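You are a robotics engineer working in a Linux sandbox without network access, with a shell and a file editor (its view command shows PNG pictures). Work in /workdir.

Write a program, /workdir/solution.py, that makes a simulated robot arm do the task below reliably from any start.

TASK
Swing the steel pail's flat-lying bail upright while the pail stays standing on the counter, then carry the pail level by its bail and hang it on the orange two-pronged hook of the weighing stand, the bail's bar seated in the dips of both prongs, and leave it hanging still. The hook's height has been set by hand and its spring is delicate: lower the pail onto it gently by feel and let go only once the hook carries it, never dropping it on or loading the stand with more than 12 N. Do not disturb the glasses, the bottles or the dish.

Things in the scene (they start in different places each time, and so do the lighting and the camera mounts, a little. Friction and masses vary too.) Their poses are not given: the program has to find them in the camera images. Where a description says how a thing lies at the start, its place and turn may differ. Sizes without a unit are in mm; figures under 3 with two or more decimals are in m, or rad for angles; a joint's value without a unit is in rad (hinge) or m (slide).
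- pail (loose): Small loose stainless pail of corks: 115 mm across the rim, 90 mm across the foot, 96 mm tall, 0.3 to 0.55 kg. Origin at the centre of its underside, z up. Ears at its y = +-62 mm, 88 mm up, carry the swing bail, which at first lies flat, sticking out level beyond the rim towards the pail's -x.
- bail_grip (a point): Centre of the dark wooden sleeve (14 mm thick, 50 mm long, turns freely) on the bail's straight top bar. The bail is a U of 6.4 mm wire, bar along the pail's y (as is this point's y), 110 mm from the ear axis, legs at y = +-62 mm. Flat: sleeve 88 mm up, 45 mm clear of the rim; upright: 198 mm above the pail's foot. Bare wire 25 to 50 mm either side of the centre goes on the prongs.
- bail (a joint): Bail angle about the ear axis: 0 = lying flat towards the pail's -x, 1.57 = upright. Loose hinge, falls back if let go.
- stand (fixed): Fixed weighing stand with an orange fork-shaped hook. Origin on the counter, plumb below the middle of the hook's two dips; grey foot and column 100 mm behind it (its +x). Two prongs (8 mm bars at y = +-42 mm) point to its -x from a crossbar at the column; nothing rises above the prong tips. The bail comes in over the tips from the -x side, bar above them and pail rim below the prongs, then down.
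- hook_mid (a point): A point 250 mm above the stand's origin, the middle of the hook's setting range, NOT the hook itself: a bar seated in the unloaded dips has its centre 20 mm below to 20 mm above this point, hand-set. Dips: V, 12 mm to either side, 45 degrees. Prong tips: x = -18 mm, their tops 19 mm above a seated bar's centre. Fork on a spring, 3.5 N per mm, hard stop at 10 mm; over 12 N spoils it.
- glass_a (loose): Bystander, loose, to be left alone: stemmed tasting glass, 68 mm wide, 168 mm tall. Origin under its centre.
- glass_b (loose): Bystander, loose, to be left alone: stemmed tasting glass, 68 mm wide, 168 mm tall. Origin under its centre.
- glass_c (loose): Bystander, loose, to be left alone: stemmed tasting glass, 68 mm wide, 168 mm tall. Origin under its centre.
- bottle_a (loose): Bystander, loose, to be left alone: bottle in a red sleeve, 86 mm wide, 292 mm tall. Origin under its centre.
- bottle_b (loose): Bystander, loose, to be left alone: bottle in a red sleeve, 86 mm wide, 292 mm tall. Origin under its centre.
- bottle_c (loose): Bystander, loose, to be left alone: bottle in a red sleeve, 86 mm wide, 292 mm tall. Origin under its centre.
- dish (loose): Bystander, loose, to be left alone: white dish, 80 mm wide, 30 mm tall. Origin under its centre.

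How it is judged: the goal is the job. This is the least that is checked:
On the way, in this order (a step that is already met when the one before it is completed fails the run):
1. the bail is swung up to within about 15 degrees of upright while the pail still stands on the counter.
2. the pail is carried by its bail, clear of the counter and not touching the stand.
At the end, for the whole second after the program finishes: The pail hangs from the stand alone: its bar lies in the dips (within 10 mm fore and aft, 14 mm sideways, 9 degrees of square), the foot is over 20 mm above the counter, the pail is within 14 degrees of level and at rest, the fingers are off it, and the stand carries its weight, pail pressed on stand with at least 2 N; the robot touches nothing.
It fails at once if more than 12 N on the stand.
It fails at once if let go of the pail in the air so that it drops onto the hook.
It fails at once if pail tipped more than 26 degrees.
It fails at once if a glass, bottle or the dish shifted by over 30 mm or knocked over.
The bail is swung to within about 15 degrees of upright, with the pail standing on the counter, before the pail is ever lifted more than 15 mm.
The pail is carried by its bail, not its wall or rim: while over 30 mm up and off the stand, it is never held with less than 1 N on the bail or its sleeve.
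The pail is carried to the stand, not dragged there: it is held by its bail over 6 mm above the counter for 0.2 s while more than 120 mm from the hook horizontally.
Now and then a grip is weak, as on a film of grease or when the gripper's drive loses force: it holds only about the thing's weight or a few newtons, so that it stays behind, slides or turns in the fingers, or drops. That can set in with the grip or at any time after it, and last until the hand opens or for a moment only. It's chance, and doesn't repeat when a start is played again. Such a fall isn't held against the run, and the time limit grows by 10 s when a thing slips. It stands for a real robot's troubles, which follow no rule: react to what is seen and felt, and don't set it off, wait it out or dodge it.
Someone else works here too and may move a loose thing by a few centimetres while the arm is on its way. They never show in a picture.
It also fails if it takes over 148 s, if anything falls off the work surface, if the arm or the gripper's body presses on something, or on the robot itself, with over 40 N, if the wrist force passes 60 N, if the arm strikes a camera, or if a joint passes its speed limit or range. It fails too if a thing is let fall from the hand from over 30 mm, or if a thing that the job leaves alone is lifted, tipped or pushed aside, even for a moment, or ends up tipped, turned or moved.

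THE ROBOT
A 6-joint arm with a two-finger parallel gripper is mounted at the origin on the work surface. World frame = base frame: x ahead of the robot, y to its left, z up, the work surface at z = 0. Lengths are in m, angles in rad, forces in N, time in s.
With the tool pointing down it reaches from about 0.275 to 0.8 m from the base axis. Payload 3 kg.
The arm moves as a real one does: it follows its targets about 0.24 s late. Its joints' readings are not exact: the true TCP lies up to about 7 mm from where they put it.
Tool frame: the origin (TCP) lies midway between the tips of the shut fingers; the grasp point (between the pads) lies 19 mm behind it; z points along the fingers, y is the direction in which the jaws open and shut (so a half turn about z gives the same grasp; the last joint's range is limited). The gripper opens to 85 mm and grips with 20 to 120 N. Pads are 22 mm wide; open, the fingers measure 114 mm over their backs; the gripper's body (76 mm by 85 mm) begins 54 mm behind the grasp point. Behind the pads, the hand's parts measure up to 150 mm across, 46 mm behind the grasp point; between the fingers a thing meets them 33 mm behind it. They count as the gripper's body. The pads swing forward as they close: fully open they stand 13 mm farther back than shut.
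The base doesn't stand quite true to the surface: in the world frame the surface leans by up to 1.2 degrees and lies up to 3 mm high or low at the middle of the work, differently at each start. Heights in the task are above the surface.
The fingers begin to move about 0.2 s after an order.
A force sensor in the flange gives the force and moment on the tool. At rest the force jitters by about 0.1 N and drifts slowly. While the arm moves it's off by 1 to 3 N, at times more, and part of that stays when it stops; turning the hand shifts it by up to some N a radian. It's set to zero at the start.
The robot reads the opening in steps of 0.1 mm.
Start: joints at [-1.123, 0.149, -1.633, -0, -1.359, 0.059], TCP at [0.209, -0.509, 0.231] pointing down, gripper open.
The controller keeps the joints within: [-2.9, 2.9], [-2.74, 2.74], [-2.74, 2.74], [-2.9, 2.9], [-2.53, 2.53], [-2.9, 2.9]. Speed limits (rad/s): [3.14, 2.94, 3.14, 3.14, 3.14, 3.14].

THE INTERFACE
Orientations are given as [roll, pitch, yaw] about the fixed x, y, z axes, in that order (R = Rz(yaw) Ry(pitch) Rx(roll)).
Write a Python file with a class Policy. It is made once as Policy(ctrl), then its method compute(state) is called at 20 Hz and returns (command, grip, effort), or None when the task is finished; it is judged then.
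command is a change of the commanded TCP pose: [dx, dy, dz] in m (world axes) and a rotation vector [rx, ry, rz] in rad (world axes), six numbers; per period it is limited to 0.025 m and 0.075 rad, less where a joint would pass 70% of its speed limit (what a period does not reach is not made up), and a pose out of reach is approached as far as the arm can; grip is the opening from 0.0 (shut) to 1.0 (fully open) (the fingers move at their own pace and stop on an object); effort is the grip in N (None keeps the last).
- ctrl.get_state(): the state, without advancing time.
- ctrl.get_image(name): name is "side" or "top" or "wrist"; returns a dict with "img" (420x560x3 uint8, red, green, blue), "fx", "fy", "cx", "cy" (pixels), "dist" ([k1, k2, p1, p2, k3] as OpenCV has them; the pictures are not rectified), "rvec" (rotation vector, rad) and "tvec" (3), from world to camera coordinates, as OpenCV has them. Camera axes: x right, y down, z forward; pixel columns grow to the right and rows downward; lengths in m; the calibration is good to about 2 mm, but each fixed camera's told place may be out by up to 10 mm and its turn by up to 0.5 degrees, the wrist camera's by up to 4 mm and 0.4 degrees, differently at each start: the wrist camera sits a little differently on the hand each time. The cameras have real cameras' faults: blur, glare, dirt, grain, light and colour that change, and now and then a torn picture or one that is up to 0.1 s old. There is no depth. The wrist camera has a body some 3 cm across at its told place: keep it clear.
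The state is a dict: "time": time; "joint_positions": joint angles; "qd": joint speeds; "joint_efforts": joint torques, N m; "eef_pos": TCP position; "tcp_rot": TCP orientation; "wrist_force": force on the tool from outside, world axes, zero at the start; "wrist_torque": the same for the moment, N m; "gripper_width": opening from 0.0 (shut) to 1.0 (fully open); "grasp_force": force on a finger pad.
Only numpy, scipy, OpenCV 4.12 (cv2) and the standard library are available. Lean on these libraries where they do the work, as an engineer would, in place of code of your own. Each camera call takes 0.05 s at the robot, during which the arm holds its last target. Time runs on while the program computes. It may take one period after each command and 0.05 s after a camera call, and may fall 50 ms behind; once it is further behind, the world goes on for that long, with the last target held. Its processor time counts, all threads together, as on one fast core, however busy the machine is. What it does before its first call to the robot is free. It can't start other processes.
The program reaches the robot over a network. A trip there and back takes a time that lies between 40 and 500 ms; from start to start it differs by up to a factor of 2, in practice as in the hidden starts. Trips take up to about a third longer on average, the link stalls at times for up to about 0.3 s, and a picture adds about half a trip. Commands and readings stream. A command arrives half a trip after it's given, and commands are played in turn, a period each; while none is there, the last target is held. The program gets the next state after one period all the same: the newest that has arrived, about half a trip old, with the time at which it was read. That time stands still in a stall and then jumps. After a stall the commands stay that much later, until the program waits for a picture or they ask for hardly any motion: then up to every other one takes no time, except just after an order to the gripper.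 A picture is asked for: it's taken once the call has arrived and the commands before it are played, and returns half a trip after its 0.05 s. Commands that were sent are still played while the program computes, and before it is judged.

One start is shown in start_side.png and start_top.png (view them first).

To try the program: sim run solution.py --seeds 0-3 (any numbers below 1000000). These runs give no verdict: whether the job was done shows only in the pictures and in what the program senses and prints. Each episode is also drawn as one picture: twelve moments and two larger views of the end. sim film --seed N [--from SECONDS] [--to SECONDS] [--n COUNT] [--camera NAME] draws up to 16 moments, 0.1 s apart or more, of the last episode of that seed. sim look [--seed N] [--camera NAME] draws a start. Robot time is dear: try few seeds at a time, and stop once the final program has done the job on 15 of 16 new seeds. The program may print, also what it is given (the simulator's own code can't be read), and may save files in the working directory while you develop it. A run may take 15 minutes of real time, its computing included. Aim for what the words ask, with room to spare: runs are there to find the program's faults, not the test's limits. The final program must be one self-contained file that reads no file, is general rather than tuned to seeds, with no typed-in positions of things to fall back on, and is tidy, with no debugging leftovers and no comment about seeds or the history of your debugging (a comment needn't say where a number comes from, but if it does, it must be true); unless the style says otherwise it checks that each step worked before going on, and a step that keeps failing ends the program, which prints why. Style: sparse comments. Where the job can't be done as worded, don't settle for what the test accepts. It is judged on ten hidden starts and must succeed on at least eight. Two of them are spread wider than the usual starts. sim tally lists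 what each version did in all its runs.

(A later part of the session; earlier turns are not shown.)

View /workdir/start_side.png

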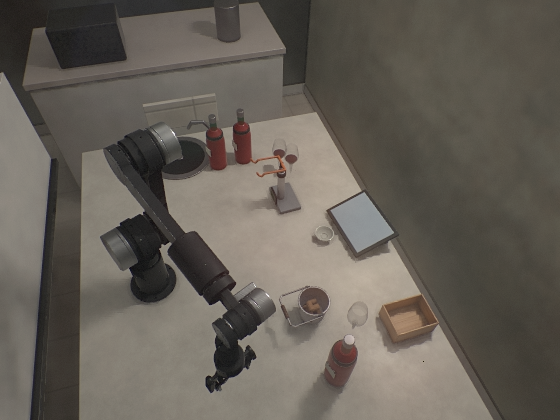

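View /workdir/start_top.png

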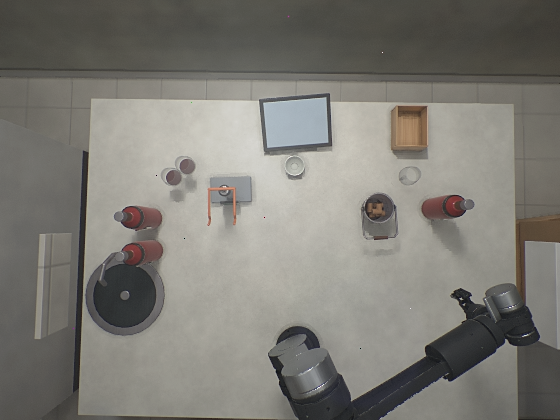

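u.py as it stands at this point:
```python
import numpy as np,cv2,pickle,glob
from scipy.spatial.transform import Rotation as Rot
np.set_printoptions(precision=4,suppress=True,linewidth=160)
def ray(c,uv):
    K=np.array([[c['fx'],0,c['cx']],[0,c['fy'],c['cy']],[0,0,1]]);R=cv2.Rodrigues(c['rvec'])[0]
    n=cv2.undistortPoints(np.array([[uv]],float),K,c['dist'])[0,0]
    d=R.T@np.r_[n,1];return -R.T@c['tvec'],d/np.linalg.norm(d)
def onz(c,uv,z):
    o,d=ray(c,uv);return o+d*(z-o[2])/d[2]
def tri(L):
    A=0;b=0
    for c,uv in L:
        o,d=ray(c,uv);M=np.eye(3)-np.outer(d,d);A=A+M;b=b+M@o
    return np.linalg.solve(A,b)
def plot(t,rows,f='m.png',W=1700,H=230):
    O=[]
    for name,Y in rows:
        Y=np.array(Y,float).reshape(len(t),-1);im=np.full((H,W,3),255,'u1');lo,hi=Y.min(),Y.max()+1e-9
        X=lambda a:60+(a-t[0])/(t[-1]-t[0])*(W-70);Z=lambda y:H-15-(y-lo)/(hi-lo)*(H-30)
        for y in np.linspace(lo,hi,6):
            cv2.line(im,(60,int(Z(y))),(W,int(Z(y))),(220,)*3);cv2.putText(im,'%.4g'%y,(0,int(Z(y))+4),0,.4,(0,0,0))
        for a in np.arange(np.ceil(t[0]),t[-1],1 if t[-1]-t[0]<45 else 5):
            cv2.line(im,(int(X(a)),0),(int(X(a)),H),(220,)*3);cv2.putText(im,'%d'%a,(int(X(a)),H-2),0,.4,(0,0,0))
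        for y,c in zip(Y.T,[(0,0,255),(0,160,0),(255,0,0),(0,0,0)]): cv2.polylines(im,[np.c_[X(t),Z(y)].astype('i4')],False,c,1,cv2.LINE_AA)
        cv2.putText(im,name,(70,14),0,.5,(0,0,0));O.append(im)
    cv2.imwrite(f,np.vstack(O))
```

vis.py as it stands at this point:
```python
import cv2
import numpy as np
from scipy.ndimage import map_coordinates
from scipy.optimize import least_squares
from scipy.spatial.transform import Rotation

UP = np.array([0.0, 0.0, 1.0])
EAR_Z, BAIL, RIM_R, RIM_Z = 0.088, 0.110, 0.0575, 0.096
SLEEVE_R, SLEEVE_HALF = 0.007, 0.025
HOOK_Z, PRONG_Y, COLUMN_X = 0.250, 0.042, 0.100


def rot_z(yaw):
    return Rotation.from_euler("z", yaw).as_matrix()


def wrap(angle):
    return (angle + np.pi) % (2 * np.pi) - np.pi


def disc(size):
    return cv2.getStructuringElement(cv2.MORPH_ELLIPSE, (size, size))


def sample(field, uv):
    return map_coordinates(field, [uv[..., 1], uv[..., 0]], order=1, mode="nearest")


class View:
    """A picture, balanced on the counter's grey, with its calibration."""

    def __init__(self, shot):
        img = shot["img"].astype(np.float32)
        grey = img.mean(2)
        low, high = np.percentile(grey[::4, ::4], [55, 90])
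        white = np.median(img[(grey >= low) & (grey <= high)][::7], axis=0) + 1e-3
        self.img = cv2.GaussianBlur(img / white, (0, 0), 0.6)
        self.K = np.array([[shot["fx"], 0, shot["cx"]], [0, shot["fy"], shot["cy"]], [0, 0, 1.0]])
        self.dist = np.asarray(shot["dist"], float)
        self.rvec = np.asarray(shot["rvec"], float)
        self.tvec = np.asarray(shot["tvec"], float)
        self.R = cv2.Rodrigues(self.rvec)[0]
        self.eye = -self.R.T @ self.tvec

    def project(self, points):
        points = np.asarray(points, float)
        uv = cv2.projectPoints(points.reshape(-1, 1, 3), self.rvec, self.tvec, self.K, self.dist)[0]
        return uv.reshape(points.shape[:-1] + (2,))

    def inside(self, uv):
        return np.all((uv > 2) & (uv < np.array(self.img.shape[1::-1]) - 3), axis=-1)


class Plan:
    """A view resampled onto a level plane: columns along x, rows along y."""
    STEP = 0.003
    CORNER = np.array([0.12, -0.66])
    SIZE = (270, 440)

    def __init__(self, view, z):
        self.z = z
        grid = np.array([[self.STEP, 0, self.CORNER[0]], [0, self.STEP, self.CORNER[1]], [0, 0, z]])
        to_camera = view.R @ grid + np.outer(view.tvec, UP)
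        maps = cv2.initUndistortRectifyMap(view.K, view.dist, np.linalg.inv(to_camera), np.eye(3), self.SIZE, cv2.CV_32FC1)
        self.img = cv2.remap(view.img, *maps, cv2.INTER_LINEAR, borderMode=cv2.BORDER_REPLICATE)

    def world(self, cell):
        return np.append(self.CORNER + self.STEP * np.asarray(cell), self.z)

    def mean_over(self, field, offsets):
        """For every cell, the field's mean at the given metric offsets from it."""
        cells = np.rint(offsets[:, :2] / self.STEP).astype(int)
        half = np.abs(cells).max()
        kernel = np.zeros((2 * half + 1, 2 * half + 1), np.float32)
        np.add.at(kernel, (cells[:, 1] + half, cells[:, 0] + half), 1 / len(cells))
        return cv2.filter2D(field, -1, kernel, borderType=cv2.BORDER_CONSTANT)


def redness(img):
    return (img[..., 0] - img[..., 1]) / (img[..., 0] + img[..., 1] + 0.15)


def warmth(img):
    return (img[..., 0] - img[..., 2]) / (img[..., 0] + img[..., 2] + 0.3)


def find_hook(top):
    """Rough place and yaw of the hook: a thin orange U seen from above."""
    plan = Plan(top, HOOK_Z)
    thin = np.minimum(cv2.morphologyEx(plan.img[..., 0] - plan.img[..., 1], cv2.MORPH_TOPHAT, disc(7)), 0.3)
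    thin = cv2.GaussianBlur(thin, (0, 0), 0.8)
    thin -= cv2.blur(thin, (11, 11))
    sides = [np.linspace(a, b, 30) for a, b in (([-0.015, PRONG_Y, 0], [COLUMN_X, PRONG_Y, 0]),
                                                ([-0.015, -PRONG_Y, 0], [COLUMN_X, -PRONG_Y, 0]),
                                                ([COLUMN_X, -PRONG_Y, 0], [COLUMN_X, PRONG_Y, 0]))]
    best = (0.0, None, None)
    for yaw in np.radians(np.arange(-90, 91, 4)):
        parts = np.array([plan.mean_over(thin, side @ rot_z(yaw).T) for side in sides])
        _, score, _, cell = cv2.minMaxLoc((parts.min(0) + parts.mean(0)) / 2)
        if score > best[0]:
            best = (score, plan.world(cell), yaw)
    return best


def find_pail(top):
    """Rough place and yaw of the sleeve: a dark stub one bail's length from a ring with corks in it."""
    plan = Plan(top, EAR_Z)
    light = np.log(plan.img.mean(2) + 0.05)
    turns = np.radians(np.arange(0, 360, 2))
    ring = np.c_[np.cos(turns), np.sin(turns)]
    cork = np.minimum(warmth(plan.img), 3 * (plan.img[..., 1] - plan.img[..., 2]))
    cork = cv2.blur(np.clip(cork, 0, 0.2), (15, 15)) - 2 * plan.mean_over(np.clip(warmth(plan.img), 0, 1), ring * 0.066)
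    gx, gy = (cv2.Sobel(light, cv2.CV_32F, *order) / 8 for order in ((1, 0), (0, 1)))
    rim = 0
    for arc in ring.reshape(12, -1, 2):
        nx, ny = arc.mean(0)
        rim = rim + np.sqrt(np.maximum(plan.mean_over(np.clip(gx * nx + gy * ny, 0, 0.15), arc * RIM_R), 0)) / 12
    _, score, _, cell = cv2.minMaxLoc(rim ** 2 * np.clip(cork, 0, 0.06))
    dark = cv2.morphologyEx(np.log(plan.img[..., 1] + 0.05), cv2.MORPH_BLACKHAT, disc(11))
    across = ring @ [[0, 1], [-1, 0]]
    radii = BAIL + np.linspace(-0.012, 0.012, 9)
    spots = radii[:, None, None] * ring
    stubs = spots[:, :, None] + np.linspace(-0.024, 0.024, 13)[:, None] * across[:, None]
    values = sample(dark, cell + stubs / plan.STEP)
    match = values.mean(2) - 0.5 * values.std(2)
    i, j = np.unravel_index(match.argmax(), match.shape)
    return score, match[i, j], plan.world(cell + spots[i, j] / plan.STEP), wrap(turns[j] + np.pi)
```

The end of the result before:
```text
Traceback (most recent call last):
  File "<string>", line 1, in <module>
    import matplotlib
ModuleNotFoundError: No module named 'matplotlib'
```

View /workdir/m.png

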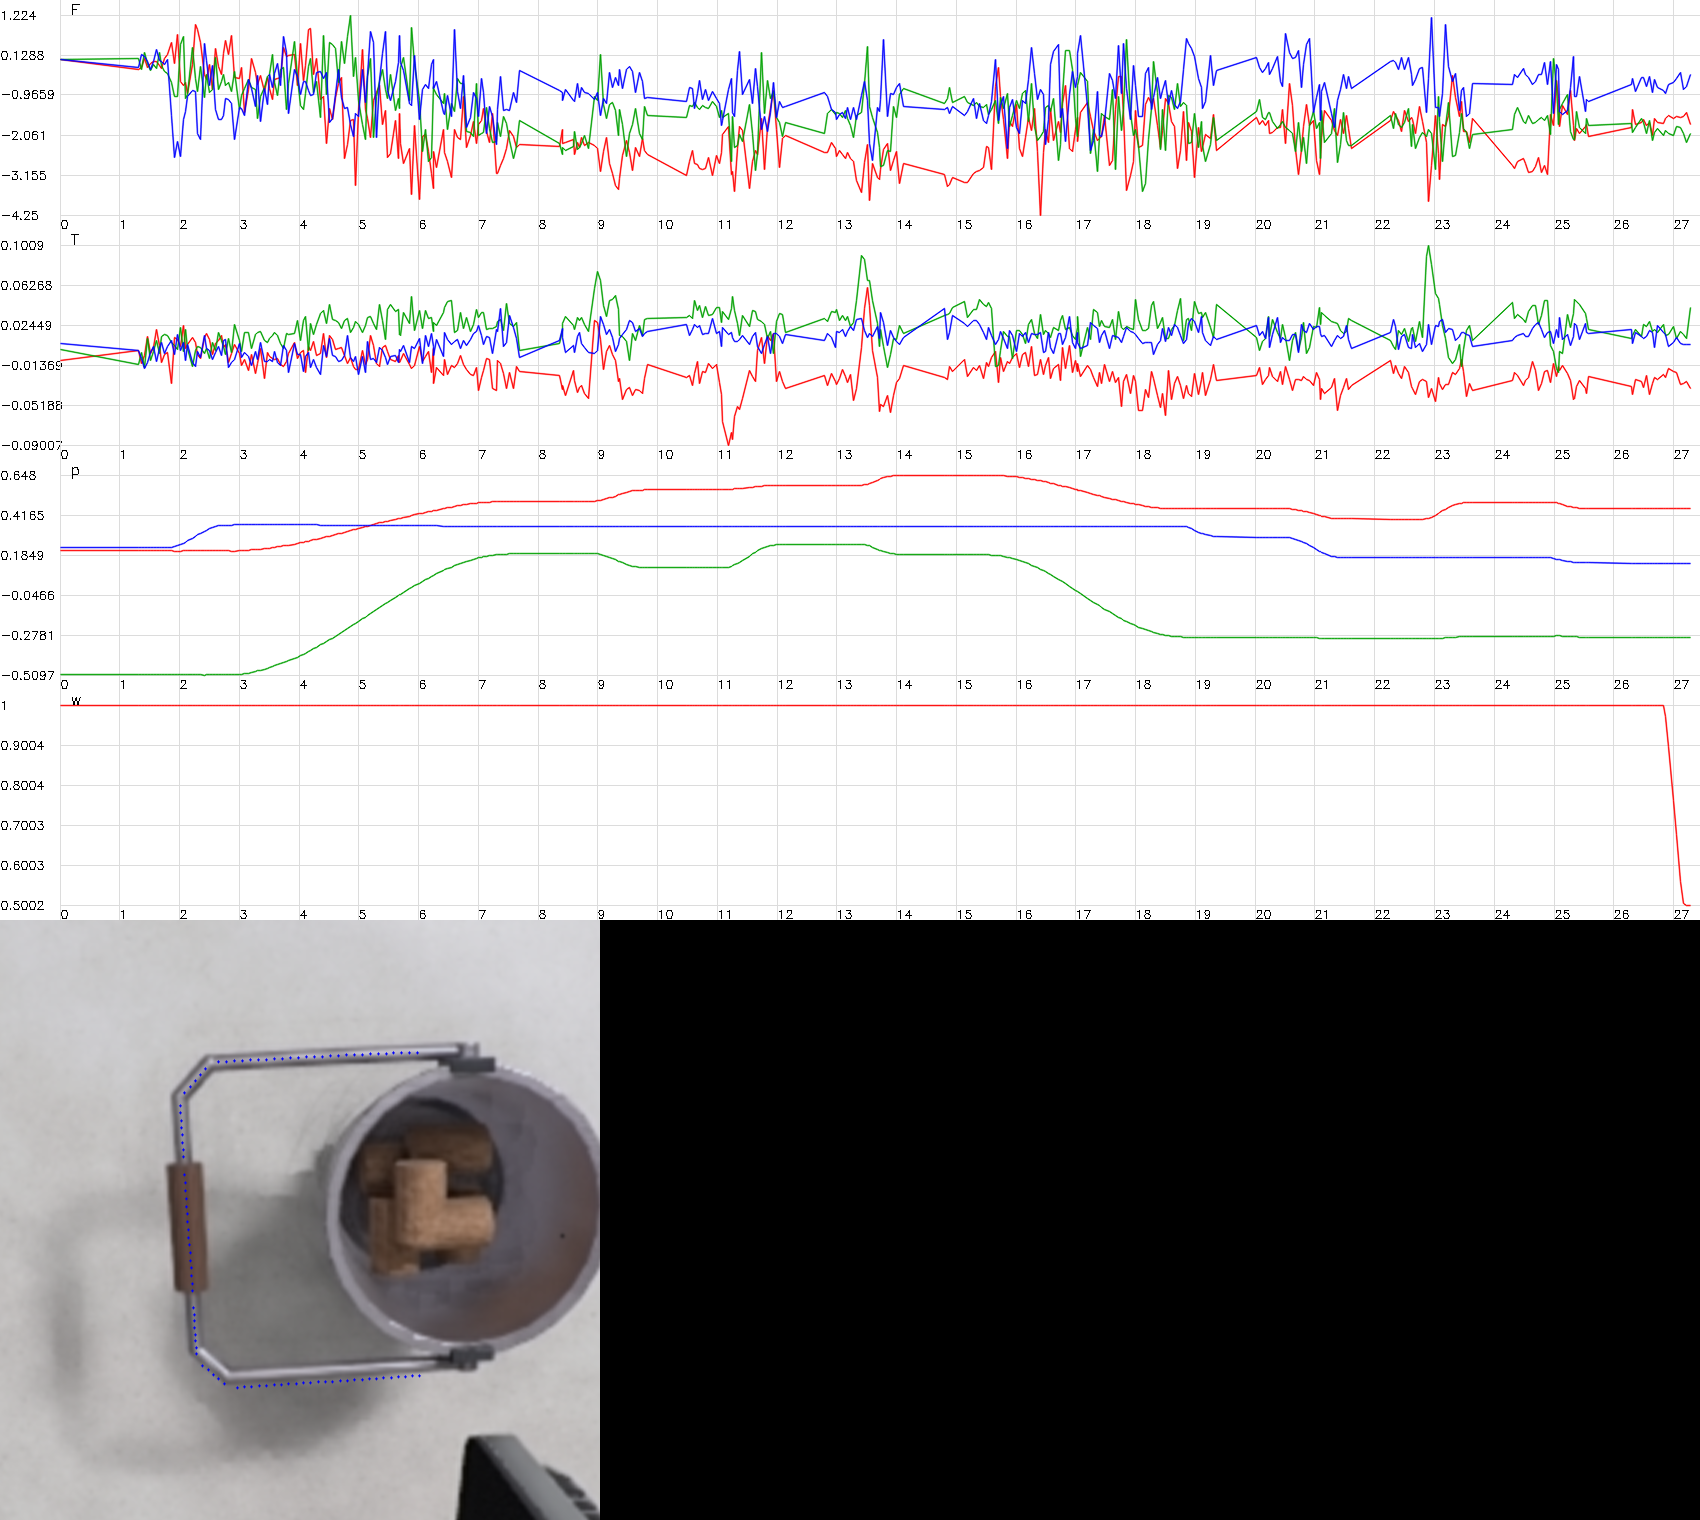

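```bash
cd /workdir; cat > solution.py <<'E'
"""Swings a pail's bail upright, carries the pail by it and hangs it on the weighing stand's hook.

A pose is [x, y, z, roll, pitch, yaw]. The bail's origin is the sleeve's centre; the hook's
origin is where that centre lies when the bar is seated.
"""
import itertools

import cv2
import numpy as np
from scipy.ndimage import map_coordinates, uniform_filter1d
from scipy.optimize import least_squares
from scipy.spatial.distance import cdist
from scipy.spatial.transform import Rotation

DT = 0.05
UP = np.array([0.0, 0.0, 1.0])

EAR_Z, BAIL, LEG_Y, WIRE_R = 0.088, 0.110, 0.062, 0.0032
RIM_R, RIM_Z, SLEEVE_R, SLEEVE_HALF = 0.0575, 0.096, 0.007, 0.025
WEIGHT_RANGE = (3.0, 5.4)
HOOK_Z, PRONG_Y, COLUMN_X, SPRING = 0.250, 0.042, 0.100, 3500.0
GLASS_R, BOTTLE_R = 0.034, 0.043

STROKE, PAD_DEPTH, EFFORT, AJAR = 0.085, 0.019, 50.0, 0.5
TRAVEL_Z, CARRY_LIFT, ENTRY_RISE = 0.35, 0.045, 0.036


class Failure(Exception):
    """The job cannot go on."""


class Retry(Exception):
    """The pail has to be found and gripped again."""


# ---------------------------------------------------------------- geometry

def wrap(angle):
    return (angle + np.pi) % (2 * np.pi) - np.pi


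def turned(points, yaw):
    return Rotation.from_euler("z", yaw).apply(points)


def placed(points, pose):
    return Rotation.from_euler("xyz", pose[3:]).apply(points) + pose[:3]


def local(points, pose):
    return Rotation.from_euler("xyz", pose[3:]).apply(points - pose[:3], inverse=True)


def eased(duration):
    u = np.linspace(0, 1, int(duration / DT) + 2)[1:]
    return u ** 3 * (10 - 15 * u + 6 * u ** 2)


def rod(corners, radius, shiny=False):
    """Samples along a bent rod, one per row: point, direction, radius, shiny."""
    rows = []
    for a, b in itertools.pairwise(np.array(corners)):
        length = np.linalg.norm(b - a)
        for u in np.linspace(0, 1, max(int(length / 0.003), 1) + 2)[1:-1]:
            rows.append(np.r_[a + u * (b - a), (b - a) / length, radius, shiny])
    return np.array(rows)


def pail_model(to_ears):
    to_ears = np.array(to_ears, float)
    parts = [rod([(0, -SLEEVE_HALF, 0), (0, SLEEVE_HALF, 0)], SLEEVE_R)]
    for out in np.array([[0, 1.0, 0], [0, -1.0, 0]]):
        corners = [SLEEVE_HALF * out, 0.050 * out, LEG_Y * out + 0.012 * to_ears, LEG_Y * out + 0.09 * to_ears]
        parts.append(rod(corners, WIRE_R, shiny=True))
    turns = np.linspace(0, 2 * np.pi, 61)
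    rim = 0.0555 * np.c_[np.cos(turns), np.sin(turns), 0 * turns]
    parts.append(rod(rim + BAIL * to_ears + (RIM_Z - EAR_Z) * UP, 0.0025, shiny=True))
    return np.vstack(parts)


def fork_model():
    profile = [(COLUMN_X, 0.0018), (0.012, 0.0018), (0, -0.0102), (-0.012, 0.0018), (-0.018, 0.015)]
    prongs = [rod([(x, y, z) for x, z in profile], 0.004) for y in (-PRONG_Y, PRONG_Y)]
    return np.vstack(prongs + [rod([(COLUMN_X, -0.038, 0.0018), (COLUMN_X, 0.038, 0.0018)], 0.0045)])


FLAT_PAIL, HUNG_PAIL, FORK = pail_model([1, 0, 0]), pail_model([0, 0, -1]), fork_model()


# ---------------------------------------------------------------- vision

def disc(size):
    return cv2.getStructuringElement(cv2.MORPH_ELLIPSE, (size, size))


def sample(field, uv):
    return map_coordinates(field, [uv[..., 1], uv[..., 0]], order=1, mode="nearest")


def darkness(img):
    return -np.log(img[..., 1] + 0.1)


def orangeness(img):
    return img[..., 0] - (img[..., 1] + img[..., 2]) / 2


class View:
    """A picture, balanced on the counter's grey, with its calibration."""

    def __init__(self, shot):
        img = shot["img"].astype(np.float32)
        pixels = img[::3, ::3].reshape(-1, 3)
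        grey = pixels.mean(1)
        low, high = np.percentile(grey, [55, 90])
        white = np.median(pixels[(grey >= low) & (grey <= high)], axis=0) + 1
        self.img = cv2.GaussianBlur(img / white, (0, 0), 0.6)
        self.K = np.array([[shot["fx"], 0, shot["cx"]], [0, shot["fy"], shot["cy"]], [0, 0, 1.0]])
        self.dist, self.rvec, self.tvec = (np.asarray(shot[key], float) for key in ("dist", "rvec", "tvec"))
        self.R = cv2.Rodrigues(self.rvec)[0]
        self.eye = -self.R.T @ self.tvec

    def project(self, points):
        return cv2.projectPoints(np.ascontiguousarray(points), self.rvec, self.tvec, self.K, self.dist)[0][:, 0]

    def inside(self, uv):
        return np.all((uv > 2) & (uv < np.array(self.img.shape[1::-1]) - 3), axis=-1)


class Plan:
    """A view resampled onto a level plane, all of the counter or a patch: columns along x, rows along y."""
    STEP = 0.003

    def __init__(self, view, z, near=None):
        corner, size = ((0.12, -0.66), (270, 440)) if near is None else (near[:2] - 0.24, (160, 160))
        self.corner = np.append(corner, z)
        grid = np.c_[self.STEP * np.eye(3)[:, :2], self.corner]
        from_camera = np.linalg.inv(view.R @ grid + np.outer(view.tvec, UP))
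        maps = cv2.initUndistortRectifyMap(view.K, view.dist, from_camera, np.eye(3), size, cv2.CV_32FC1)
        self.img = cv2.remap(view.img, *maps, cv2.INTER_LINEAR, borderMode=cv2.BORDER_REPLICATE)

    def world(self, cell):
        return self.corner + self.STEP * np.append(cell, 0)

    def mean_over(self, field, offsets):
        """For every cell, the field's mean at the given metric offsets from it."""
        cells = np.rint(offsets[:, :2] / self.STEP).astype(int)
        half = np.abs(cells).max()
        kernel = np.zeros((2 * half + 1, 2 * half + 1), np.float32)
        np.add.at(kernel, (cells[:, 1] + half, cells[:, 0] + half), 1 / len(cells))
        return cv2.filter2D(field, -1, kernel, borderType=cv2.BORDER_CONSTANT)


def find_hook(view, near=None):
    """Rough pose of the hook, a thin orange U seen from above, or None."""
    plan = Plan(view, HOOK_Z, near)
    thin = np.minimum(cv2.morphologyEx(plan.img[..., 0] - plan.img[..., 1], cv2.MORPH_TOPHAT, disc(7)), 0.3)
    thin = cv2.GaussianBlur(thin, (0, 0), 0.8)
    thin -= cv2.blur(thin, (11, 11))
    corners = [(-0.015, PRONG_Y, 0), (COLUMN_X, PRONG_Y, 0), (COLUMN_X, -PRONG_Y, 0), (-0.015, -PRONG_Y, 0)]
    sides = [np.linspace(a, b, 30) for a, b in itertools.pairwise(corners)]
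    best, pose = 0.035, None
    for yaw in np.radians(np.arange(-90, 91, 4)):
        parts = np.array([plan.mean_over(thin, turned(side, yaw)) for side in sides])
        _, score, _, cell = cv2.minMaxLoc((parts.min(0) + parts.mean(0)) / 2)
        if score > best:
            best, pose = score, np.r_[plan.world(cell), 0, 0, yaw]
    return pose


def find_bail(view, near=None):
    """Rough pose of the flat bail, a dark stub one bail's length from a ring with corks in it, or None."""
    plan = Plan(view, EAR_Z, near)
    red, green, blue = cv2.split(plan.img)
    dark = darkness(plan.img)
    turns = np.radians(np.arange(0, 360, 2))
    ring = np.c_[np.cos(turns), np.sin(turns)]
    warm = np.maximum((red - blue) / (red + blue + 0.3), 0)
    cork = cv2.blur(np.clip(np.minimum(warm, 3 * (green - blue)), 0, 0.2), (15, 15))
    cork -= 2 * plan.mean_over(warm, ring * 0.066)
    gx, gy = (cv2.Sobel(-dark, cv2.CV_32F, *order) / 8 for order in ((1, 0), (0, 1)))
    rim = 0
    for arc in ring.reshape(12, -1, 2):
        nx, ny = arc.mean(0)
        rim += np.sqrt(np.abs(plan.mean_over(np.clip(gx * nx + gy * ny, 0, 0.15), arc * RIM_R))) / 12
    _, score, _, cell = cv2.minMaxLoc(rim ** 2 * np.clip(cork, 0, 0.06))

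    spots = (BAIL + np.linspace(-0.012, 0.012, 9))[:, None, None] * ring
    stubs = spots[:, :, None] + np.linspace(-0.024, 0.024, 13)[:, None] * (ring @ [[0, 1], [-1, 0]])[:, None]
    values = sample(cv2.morphologyEx(dark, cv2.MORPH_TOPHAT, disc(11)), cell + stubs / plan.STEP)
    match = values.mean(2) - 0.5 * values.std(2)
    i, j = np.unravel_index(match.argmax(), match.shape)
    if score < 0.0007 or match[i, j] < 0.1:
        return None
    return np.r_[plan.world(cell + spots[i, j] / plan.STEP), 0, 0, wrap(turns[j] + np.pi)]


def find_bystanders(top):
    """Bottles and filled glasses, by their red: one row of x, y, radius each."""
    plan = Plan(top, 0.11)
    red, green, blue = cv2.split(plan.img)
    mask = (red - green > 0.13 * (red + 0.3)) & (green - blue < 0.3 * (red - green))
    mask = cv2.morphologyEx(mask.astype(np.uint8), cv2.MORPH_OPEN, disc(9))
    _, _, stats, centres = cv2.connectedComponentsWithStats(mask)
    areas = stats[1:, cv2.CC_STAT_AREA] * plan.STEP ** 2
    return np.array([[*plan.world(centre)[:2], GLASS_R if area < np.pi * BOTTLE_R ** 2 else BOTTLE_R]
                     for centre, area in zip(centres[1:], areas)]).reshape(-1, 3)


def trace(view, field, model, pose, reach):
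    """Looks across each sample of the model, within reach pixels, for the two edges of its rod."""
    points = placed(model[:, :3], pose)
    along = placed(model[:, 3:6], pose) - pose[:3]
    side = np.cross(along, points - view.eye)
    side /= np.linalg.norm(side, axis=1, keepdims=True)
    uv = view.project(points)
    normal = (view.project(points + 1e-3 * along) - uv) @ [[0, 1], [-1, 0]]
    normal /= np.linalg.norm(normal, axis=1, keepdims=True)
    half = np.abs(np.sum((view.project(points + side * model[:, 6:7]) - uv) * normal, axis=1, keepdims=True))
    shifts = np.linspace(-reach, reach, 61)

    def level(offset):
        return sample(field, uv[:, None] + (shifts + offset)[..., None] * normal[:, None])

    edges = np.array([level(sign * (half - 0.8)) - level(sign * (half + 0.8)) for sign in (1, -1)])
    edges = np.where(model[:, 7:], np.abs(edges), np.maximum(edges, 0))
    strength = uniform_filter1d(np.sqrt(edges[0] * edges[1]), 3, axis=0)
    found = uv + shifts[strength.argmax(1), None] * normal
    return found, normal, (strength.max(1) > 0.025) & view.inside(found)


def fit(views, feature, model, pose, reaches=(14, 7, 4, 2.5)):
    """Refines a pose; also returns the share of the model that lies on its edges."""
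    fields = [feature(view.img) for view in views]

    def misses(p):
        return np.concatenate([np.sum((view.project(placed(model[:, :3], p)) - found) * normal, axis=1)[seen]
                               for view, (found, normal, seen) in zip(views, traces)])

    def residuals(p):
        return np.r_[misses(p), 10 * (p - pose), np.tile(10 * p[3:5], 16)]

    for reach in reaches:
        traces = [trace(view, field, model, pose, reach) for view, field in zip(views, fields)]
        pose = least_squares(residuals, pose, loss="soft_l1" if reach > 10 else "cauchy", f_scale=max(reach / 6, 0.6),
                             x_scale=[1, 1, 1, 10, 10, 10], ftol=1e-4, max_nfev=25).x
    return pose, np.sum(np.abs(misses(pose)) < 1.2) / (len(model) * len(views))


# ---------------------------------------------------------------- planning

def wrist_angle(pose, hand_yaw):
    return np.arctan2(pose[1], pose[0]) + 0.07 - hand_yaw


def hand_yaws(pose):
    """The hand's yaws that set the jaws across the bar and leave the last joint room."""
    yaws = pose[5] + np.pi * np.array([-1.5, -0.5, 0.5, 1.5])
    return [yaw for yaw in yaws if abs(wrist_angle(pose, yaw)) < 2.55]


def stand_outline(hook):
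    spots = [(x, y, 0) for x in (-0.015, 0.025, 0.065, 0.12) for y in (-PRONG_Y, PRONG_Y)]
    return np.c_[placed(spots, hook)[:, :2], np.repeat([0.005, 0.005, 0.04, 0.04], 2)]


def clearance(route, circles):
    """Least gap between the circles and a pail carried along the route."""
    points = np.vstack([np.linspace(a[:2], b[:2], 25) for a, b in itertools.pairwise(route)])
    return np.min(cdist(points, circles[:, :2]) - circles[:, 2], initial=1.0) - LEG_Y - WIRE_R


def plan_route(start, hook, bystanders):
    """A via point and a stop in front of the hook, for a short carry that keeps its distance."""
    everything = np.vstack([bystanders, stand_outline(hook)])
    stop = placed([-0.12, 0, 0], hook)

    def cost(via):
        length = np.linalg.norm((via - start)[:2]) + np.linalg.norm((stop - via)[:2])
        gaps = np.array([clearance(leg, everything) for leg in ([start, via], [via, stop])])
        return length + 20 * np.sum(np.maximum(0.035 - gaps, 0)) + 20 * max(0.3 - np.hypot(*via[:2]), 0)

    vias = [start + u * (stop - start) + turned([-back, 0, 0], hook[5])
            for back in np.arange(0, 0.26, 0.025) for u in np.linspace(0, 0.8, 7)]
    via = min(vias, key=lambda v: round(cost(v), 3))
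    return [np.append(point[:2], start[2]) for point in (via, stop)]


# ---------------------------------------------------------------- control

class Policy:
    def __init__(self, ctrl):
        self.ctrl = ctrl
        self.state = ctrl.get_state()
        self.adopt_pose()
        self.grip = 1.0
        self.holding = False
        self.steps = self.run()

    def compute(self, state):
        self.state = state
        return next(self.steps, None)

    def adopt_pose(self):
        self.pos = np.array(self.state["eef_pos"])
        self.rot = Rotation.from_euler("xyz", self.state["tcp_rot"])
        joints = self.state["joint_positions"]
        unwrapped = joints[0] - joints[5]
        self.yaw = unwrapped + wrap(self.state["tcp_rot"][2] - unwrapped)

    def command(self, pos, yaw):
        if self.holding and self.state["gripper_width"] * STROKE < SLEEVE_R:
            self.holding = False
            raise Retry("the sleeve slipped out of the fingers")
        rot = Rotation.from_euler("xyz", [np.pi, 0, yaw])
        change = np.r_[pos - self.pos, (rot * self.rot.inv()).as_rotvec()]
        self.pos, self.rot, self.yaw = pos, rot, yaw
        return change, self.grip, EFFORT

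    def move(self, goal, yaw=None, speed=0.35, least=0.6):
        start, start_yaw = self.pos, self.yaw
        turn = 0.0 if yaw is None else yaw - start_yaw
        length = max(np.linalg.norm(goal - start), 0.28 * abs(turn))
        if length > 1e-4:
            for u in eased(max(1.875 * length / speed, least)):
                yield self.command(start + u * (goal - start), start_yaw + u * turn)

    def wait(self, duration):
        """Holds still and returns the mean wrist force."""
        forces = []
        for _ in range(round(duration / DT)):
            yield self.command(self.pos, self.yaw)
            forces.append(self.state["wrist_force"])
        return np.mean(forces, axis=0)

    def settle(self):
        for _ in range(60):
            yield self.command(self.pos, self.yaw)
            if np.linalg.norm(self.state["eef_pos"] - self.pos) < 0.002 and np.abs(self.state["qd"]).max() < 0.015:
                return
        self.adopt_pose()

    def travel(self, goal, yaw):
        """Goes to a point by way of a height that clears everything on the counter."""
        yield from self.move(np.append(self.pos[:2], max(self.pos[2], TRAVEL_Z)))
        yield from self.move(np.append(goal[:2], max(goal[2], TRAVEL_Z)), yaw)
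        yield from self.move(goal)
        yield from self.settle()

    def look(self, camera="wrist"):
        return View(self.ctrl.get_image(camera))

    def in_hand(self, pose):
        return turned(pose[:3] - self.pos, -self.yaw)

    def run(self):
        try:
            bail, hook, bystanders = self.survey()
            grip_yaw = min(hand_yaws(bail), key=lambda yaw: np.sin(yaw) * bail[1])
            hook, hang_yaw = yield from self.measure_hook(hook, grip_yaw)
            bail = yield from self.grasp(bail, hang_yaw)
            weight = yield from self.raise_pail(bail)
            yield from self.carry(hook, hang_yaw, bystanders)
            yield from self.lower(hook, weight)
            yield from self.release(hook)
        except (Failure, Retry) as why:
            print(f"Stopped: {why}.")

    def survey(self):
        for _ in range(4):
            top = self.look("top")
            bail, hook = find_bail(top), find_hook(top)
            if bail is not None and hook is not None:
                return bail, hook, find_bystanders(top)
        raise Failure("the top camera does not show the pail and the hook")

    def measure_hook(self, hook, grip_yaw):
        quarter = min(hand_yaws(hook), key=lambda yaw: abs(yaw - grip_yaw)) - hook[5]
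        views = []
        for aside in (-0.09, 0.0, -0.06, -0.02, -0.08):
            yaw = hook[5] + quarter
            yield from self.travel(placed([0.02, 0, 0.1 if not views else 0.08], hook) + turned([aside, 0, 0], yaw), yaw)
            view = self.look()
            pose, share = fit([view], orangeness, FORK, hook, (40, 20, 7, 4, 2.5))
            print("hook", pose.round(4), share)
            if share < 0.7:
                continue
            if views and np.linalg.norm(pose[:3] - hook[:3]) < 0.004:
                hook, share = fit([views[-1], view], orangeness, FORK, pose, (4, 2.5))
                print("hook", hook.round(4), share)
                return hook, hook[5] + quarter
            hook = pose
            views.append(view)
        raise Failure("the wrist camera cannot measure the hook")

    def grasp(self, bail, hang_yaw):
        quarter = min(hand_yaws(bail), key=lambda yaw: abs(yaw - hang_yaw)) - bail[5]
        yaw = bail[5] + quarter
        yield from self.travel(placed([0.04, 0, 0.12], bail), yaw)
        view = self.look()
        bail, share = fit([view], darkness, FLAT_PAIL, find_bail(view, bail))
        print("bail", bail.round(4), share)
        self.grip = AJAR
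        for height in (0.035, 0.035, -PAD_DEPTH):
            yield from self.move(bail[:3] + height * UP, bail[5] + quarter, speed=0.15)
            yield from self.settle()
            view = self.look()
            bail, share = fit([view], darkness, FLAT_PAIL, bail)
            if share < 0.5:
                bail, share = fit([view], darkness, FLAT_PAIL, find_bail(view, bail))
            print("bail", bail.round(4), share)
        self.tare = yield from self.wait(0.4)
        self.grip = 0.0
        yield from self.wait(1.5)
        bail, share = fit([self.look()], darkness, FLAT_PAIL, bail)
        print("held", bail.round(4), share, self.in_hand(bail))
        self.held = self.in_hand(bail)
        self.holding = True
        return bail

    def raise_pail(self, bail):
        start = self.pos
        ears = placed([BAIL, 0, 0], bail) - bail[:3]
        axis = turned([0, 1, 0], bail[5])
        for u in eased(4.0):
            yield self.command(start + ears - Rotation.from_rotvec(axis * u * np.pi / 2).apply(ears) + 0.001 * u ** 4 * UP, self.yaw)
        yield from self.settle()
        self.look()
        yield from self.move(self.pos + CARRY_LIFT * UP, least=1.5)
        yield from self.settle()
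        self.look()
        force = yield from self.wait(0.8)
        print("weight", self.tare - force)
        return np.clip((self.tare - force)[2], *WEIGHT_RANGE)

    def carry(self, hook, hang_yaw, bystanders):
        via, stop = plan_route(self.pos, hook, bystanders)
        print(bystanders, self.pos, via, stop)
        yield from self.move(via, speed=0.2, least=2.0)
        yield from self.move(stop, hang_yaw, speed=0.2, least=2.0)
        seat = hook[:3] - turned(self.held, hang_yaw)
        yield from self.move(np.append(stop[:2], seat[2] + ENTRY_RISE), least=1.0)
        yield from self.settle()
        self.look()
        yield from self.move(seat + ENTRY_RISE * UP, least=2.5)
        yield from self.move(seat + 0.008 * UP, least=1.5)
        yield from self.settle()
        self.look()

    def lower(self, hook, weight):
        zero = yield from self.wait(0.8)
        top = self.pos[2]
        load = 0.0
        while load < 1.3:
            if top - self.pos[2] > 0.018:
                raise Failure("no hook")
            yield self.command(self.pos - 0.0015 * DT * UP, self.yaw)
            load += 0.35 * (self.state["wrist_force"][2] - zero[2] - load)
        for _ in range(12):
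            yield from self.wait(0.8)
            force = (yield from self.wait(0.4)) - zero
            print("lower", round(top - self.pos[2], 4), force.round(2))
            if force[2] > weight - 0.3:
                return
            yield from self.move(self.pos - min((weight + 0.2 - force[2]) / SPRING, 0.0008) * UP, least=0.3)
        raise Failure("no load")

    def release(self, hook):
        self.grip = AJAR
        yield from self.wait(1.5)
        self.look()
        yield from self.move(self.pos + 0.08 * UP, least=1.2)
        yield from self.settle()
        self.look()
        self.grip = 1.0
        yield from self.move(self.pos + turned([-0.04, 0.04, 0.02], self.yaw))
        yield from self.settle()
        self.look()
        self.look()
        self.look("side")
E
cat > devtail.py <<'E'

import pickle as _pk, os as _os
_Base = Policy
class _Ctrl:
    def __init__(s, c, p): s.c, s.p = c, p
    def get_state(s): return s.c.get_state()
    def get_image(s, n):
        import sys
        im = s.c.get_image(n); f = sys._getframe(2)
        s.p.shots.append((f.f_back.f_code.co_name + '.' + f.f_code.co_name, n, im, s.p.state['time'], s.p.pos.copy(), s.p.yaw)); return im
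class Policy(_Base):
    def __init__(s, c):
        s.shots, s.log = [], []
        super().__init__(_Ctrl(c, s))
    def compute(s, st):
        s.log.append((st, s.pos.copy(), s.yaw, s.grip))
        r = None
        try:
            r = super().compute(st)
        finally:
            if r is None: _pk.dump(dict(shots=s.shots, log=s.log), open('d/r_SEED.pkl', 'wb'))
        return r
E
cat > dev.sh <<'E'
#!/bin/bash
for s in "$@"; do (cat solution.py; sed "s/SEED/$s/" devtail.py) > dev.py; sim run dev.py --seeds $s; done
E
cat > show.py <<'E'
from u import *
import sys
D=pickle.load(open(f'd/r_{sys.argv[1]}.pkl','rb'));t0=float(sys.argv[2]) if len(sys.argv)>2 else 0;t1=float(sys.argv[3]) if len(sys.argv)>3 else 999
L=[l for l in D['log'] if t0<=l[0]['time']<=t1];g=lambda k:np.array([l[0][k] for l in L])
plot(g('time'),[('F',g('wrist_force')),('T',g('wrist_torque')),('p',g('eef_pos')),('z',g('eef_pos')[:,2]),('w',np.minimum(g('gripper_width')*85,20)),('gf',g('grasp_force'))],'p.png')
I=[]
for s in D['shots']:
    if t0<=s[3]<=t1:
        im=s[2]['img'][...,::-1].copy();cv2.putText(im,'%s %.1f'%(s[0],s[3]),(5,15),0,.5,(255,0,0));I.append(im)
while len(I)%3:I.append(I[0]*0)
cv2.imwrite('m.png',np.vstack([np.hstack(I[i:i+3]) for i in range(0,len(I),3)]))
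E
chmod +x dev.sh
cat > t3.py <<'E'
from u import *
from solution import *
import time
def draw(v,model,pose,S=600,k=2):
    im=cv2.resize(np.clip(v.img*200,0,255).astype('u1')[...,::-1],None,fx=k,fy=k,interpolation=cv2.INTER_CUBIC)
    uv=v.project(placed(model[:,:3],pose))*k+(k-1)/2
    for p in uv: cv2.circle(im,p.round().astype(int),1,(255,0,0),-1)
    return cv2.getRectSubPix(im,(S,S),tuple(map(float,(uv.min(0)+uv.max(0))/2)))
if __name__=='__main__':
  O=[]
  for f in sorted(glob.glob('d/p1*pkl')):
    D=pickle.load(open(f,'rb'));print(f,find_bystanders(View(D['shots'][0][1])))
    for s in D['shots']:
        v=View(s[1]);t=time.process_time()
        if s[0]=='hook': print(np.hstack(fit([v],orangeness,FORK,np.r_[D['h'][0],0,0,D['h'][1]],(40,20,7,4,2.5))),time.process_time()-t)
        if s[0]=='pail':
            c=find_bail(v,D['p'][0]);r=fit([v],darkness,FLAT_PAIL,c);print(c,np.hstack(r),time.process_time()-t)
    O.append(draw(v,FLAT_PAIL,r[0]))
  cv2.imwrite('m.png',np.hstack(O))
E
python3 t3.py
```

View /workdir/m.png

```text
d/p1_387.pkl [[ 0.5341 -0.6146  0.034 ]
 [ 0.5174 -0.5415  0.034 ]
 [ 0.5294  0.5441  0.034 ]
 [ 0.443   0.5601  0.034 ]
 [ 0.5435  0.6066  0.034 ]
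 [ 0.4458  0.6267  0.034 ]]
[ 0.3958 -0.2243  0.2544 -0.0087  0.0341 -0.2322  1.    ] 0.028461421000000042
[ 0.3961 -0.2242  0.255  -0.0065  0.0322 -0.2288  1.    ] 0.02717414000000007
[ 0.396  -0.2243  0.2556 -0.0148  0.0447 -0.2302  0.8649] 0.03106231199999998
[ 0.3967 -0.2237  0.2543 -0.0032  0.0257 -0.2326  0.9009] 0.0287507119999999
[ 0.357   0.3374  0.088   0.      0.     -0.384 ] [ 0.3535  0.3362  0.0859 -0.0007  0.0161 -0.4193  0.9156] 0.047805777999999854
[ 0.3757  0.3672  0.088   0.      0.     -0.8029] [ 0.3821  0.3746  0.0845 -0.0016  0.0108 -0.85    0.5584] 0.049926288999999846
[ 0.357   0.3374  0.088   0.      0.     -0.384 ] [ 0.3539  0.3364  0.0849  0.0024  0.0092 -0.4174  0.9351] 0.04873177800000006
[ 0.3565  0.3358  0.088   0.      0.     -0.4538] [ 0.3538  0.3366  0.085  -0.0018  0.0097 -0.4172  0.8896] 0.047866248000000056
[ 0.3565  0.3358  0.088   0.      0.     -0.4538] [ 0.3538  0.3366  0.085  -0.0094  0.0098 -0.4177  0.8766] 0.047801138000000076
d/p1_519.pkl [[ 0.5487 -0.5833  0.034 ]
 [ 0.5412 -0.509   0.034 ]
 [ 0.4463  0.5251  0.034 ]
 [ 0.5359  0.5784  0.034 ]
 [ 0.4502  0.5954  0.034 ]
 [ 0.5506  0.6397  0.034 ]]
[ 0.5082 -0.1687  0.2555  0.0065  0.0402 -0.2773  1.    ] 0.026252199999999837
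[ 0.5084 -0.1682  0.2554  0.006   0.0352 -0.2735  1.    ] 0.023446459000000086
[ 0.5087 -0.1686  0.256  -0.004   0.0365 -0.2807  1.    ] 0.024980849000000083
[ 0.5091 -0.1679  0.2553  0.0067  0.0327 -0.2764  0.991 ] 0.02383865899999993
[ 0.415   0.2996  0.088   0.      0.     -0.2094] [ 0.4174  0.2959  0.0963  0.0078  0.0303 -0.1805  0.9805] 0.041940297999999876
[ 0.4149  0.2984  0.088   0.      0.     -0.2094] [ 0.4168  0.2964  0.0952  0.0185  0.0192 -0.1764  0.8636] 0.046013607999999984
[ 0.43    0.2906  0.088   0.      0.     -0.2094] [ 0.4342  0.2877  0.0948  0.0081  0.0218 -0.179   0.9481] 0.04699223699999999
[ 0.4389  0.2894  0.088   0.      0.     -0.2094] [ 0.434   0.2879  0.0946  0.0093  0.0174 -0.18    0.8701] 0.04449947700000001
[ 0.4389  0.29    0.088   0.      0.     -0.2094] [ 0.434   0.2879  0.094   0.0042  0.0129 -0.1797  0.8182] 0.047750608999999944
d/p1_548.pkl [[ 0.564  -0.5618  0.034 ]
 [ 0.5542 -0.4912  0.034 ]
 [ 0.3979  0.5279  0.043 ]
 [ 0.5203  0.5533  0.034 ]
 [ 0.5335  0.6312  0.034 ]]
[ 0.5515  0.2084  0.2386  0.0022  0.0188 -0.2078  1.    ] 0.025362298999999755
[ 0.5518  0.2084  0.2382  0.0042  0.0199 -0.2083  1.    ] 0.02425575900000032
[ 0.5512  0.2092  0.2409  0.0187  0.024  -0.2059  1.    ] 0.024725808999999987
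[ 0.5517  0.2088  0.2391  0.0008  0.0257 -0.2102  1.    ] 0.025213149999999906
[ 0.4466 -0.2882  0.088   0.      0.      0.2094] [ 0.4497 -0.2869  0.0921 -0.0154  0.0333  0.2058  0.9481] 0.04423180700000007
[ 0.487  -0.3421  0.088   0.      0.      1.0472] [ 0.4694 -0.324   0.0945  0.0139  0.0304  0.8378  0.5   ] 0.05812300299999995
[ 0.4346 -0.2642  0.088   0.      0.      0.2094] [ 0.4382 -0.2645  0.0884 -0.0128  0.0083  0.2071  0.9351] 0.04541092700000027
[ 0.4346 -0.2642  0.088   0.      0.      0.2094] [ 0.4382 -0.2646  0.0886 -0.0003  0.0063  0.207   0.8701] 0.04607386899999977
[ 0.4346 -0.2642  0.088   0.      0.      0.2094] [ 0.4382 -0.2647  0.089  -0.0036  0.0092  0.2071  0.8442] 0.045839238999999754
```

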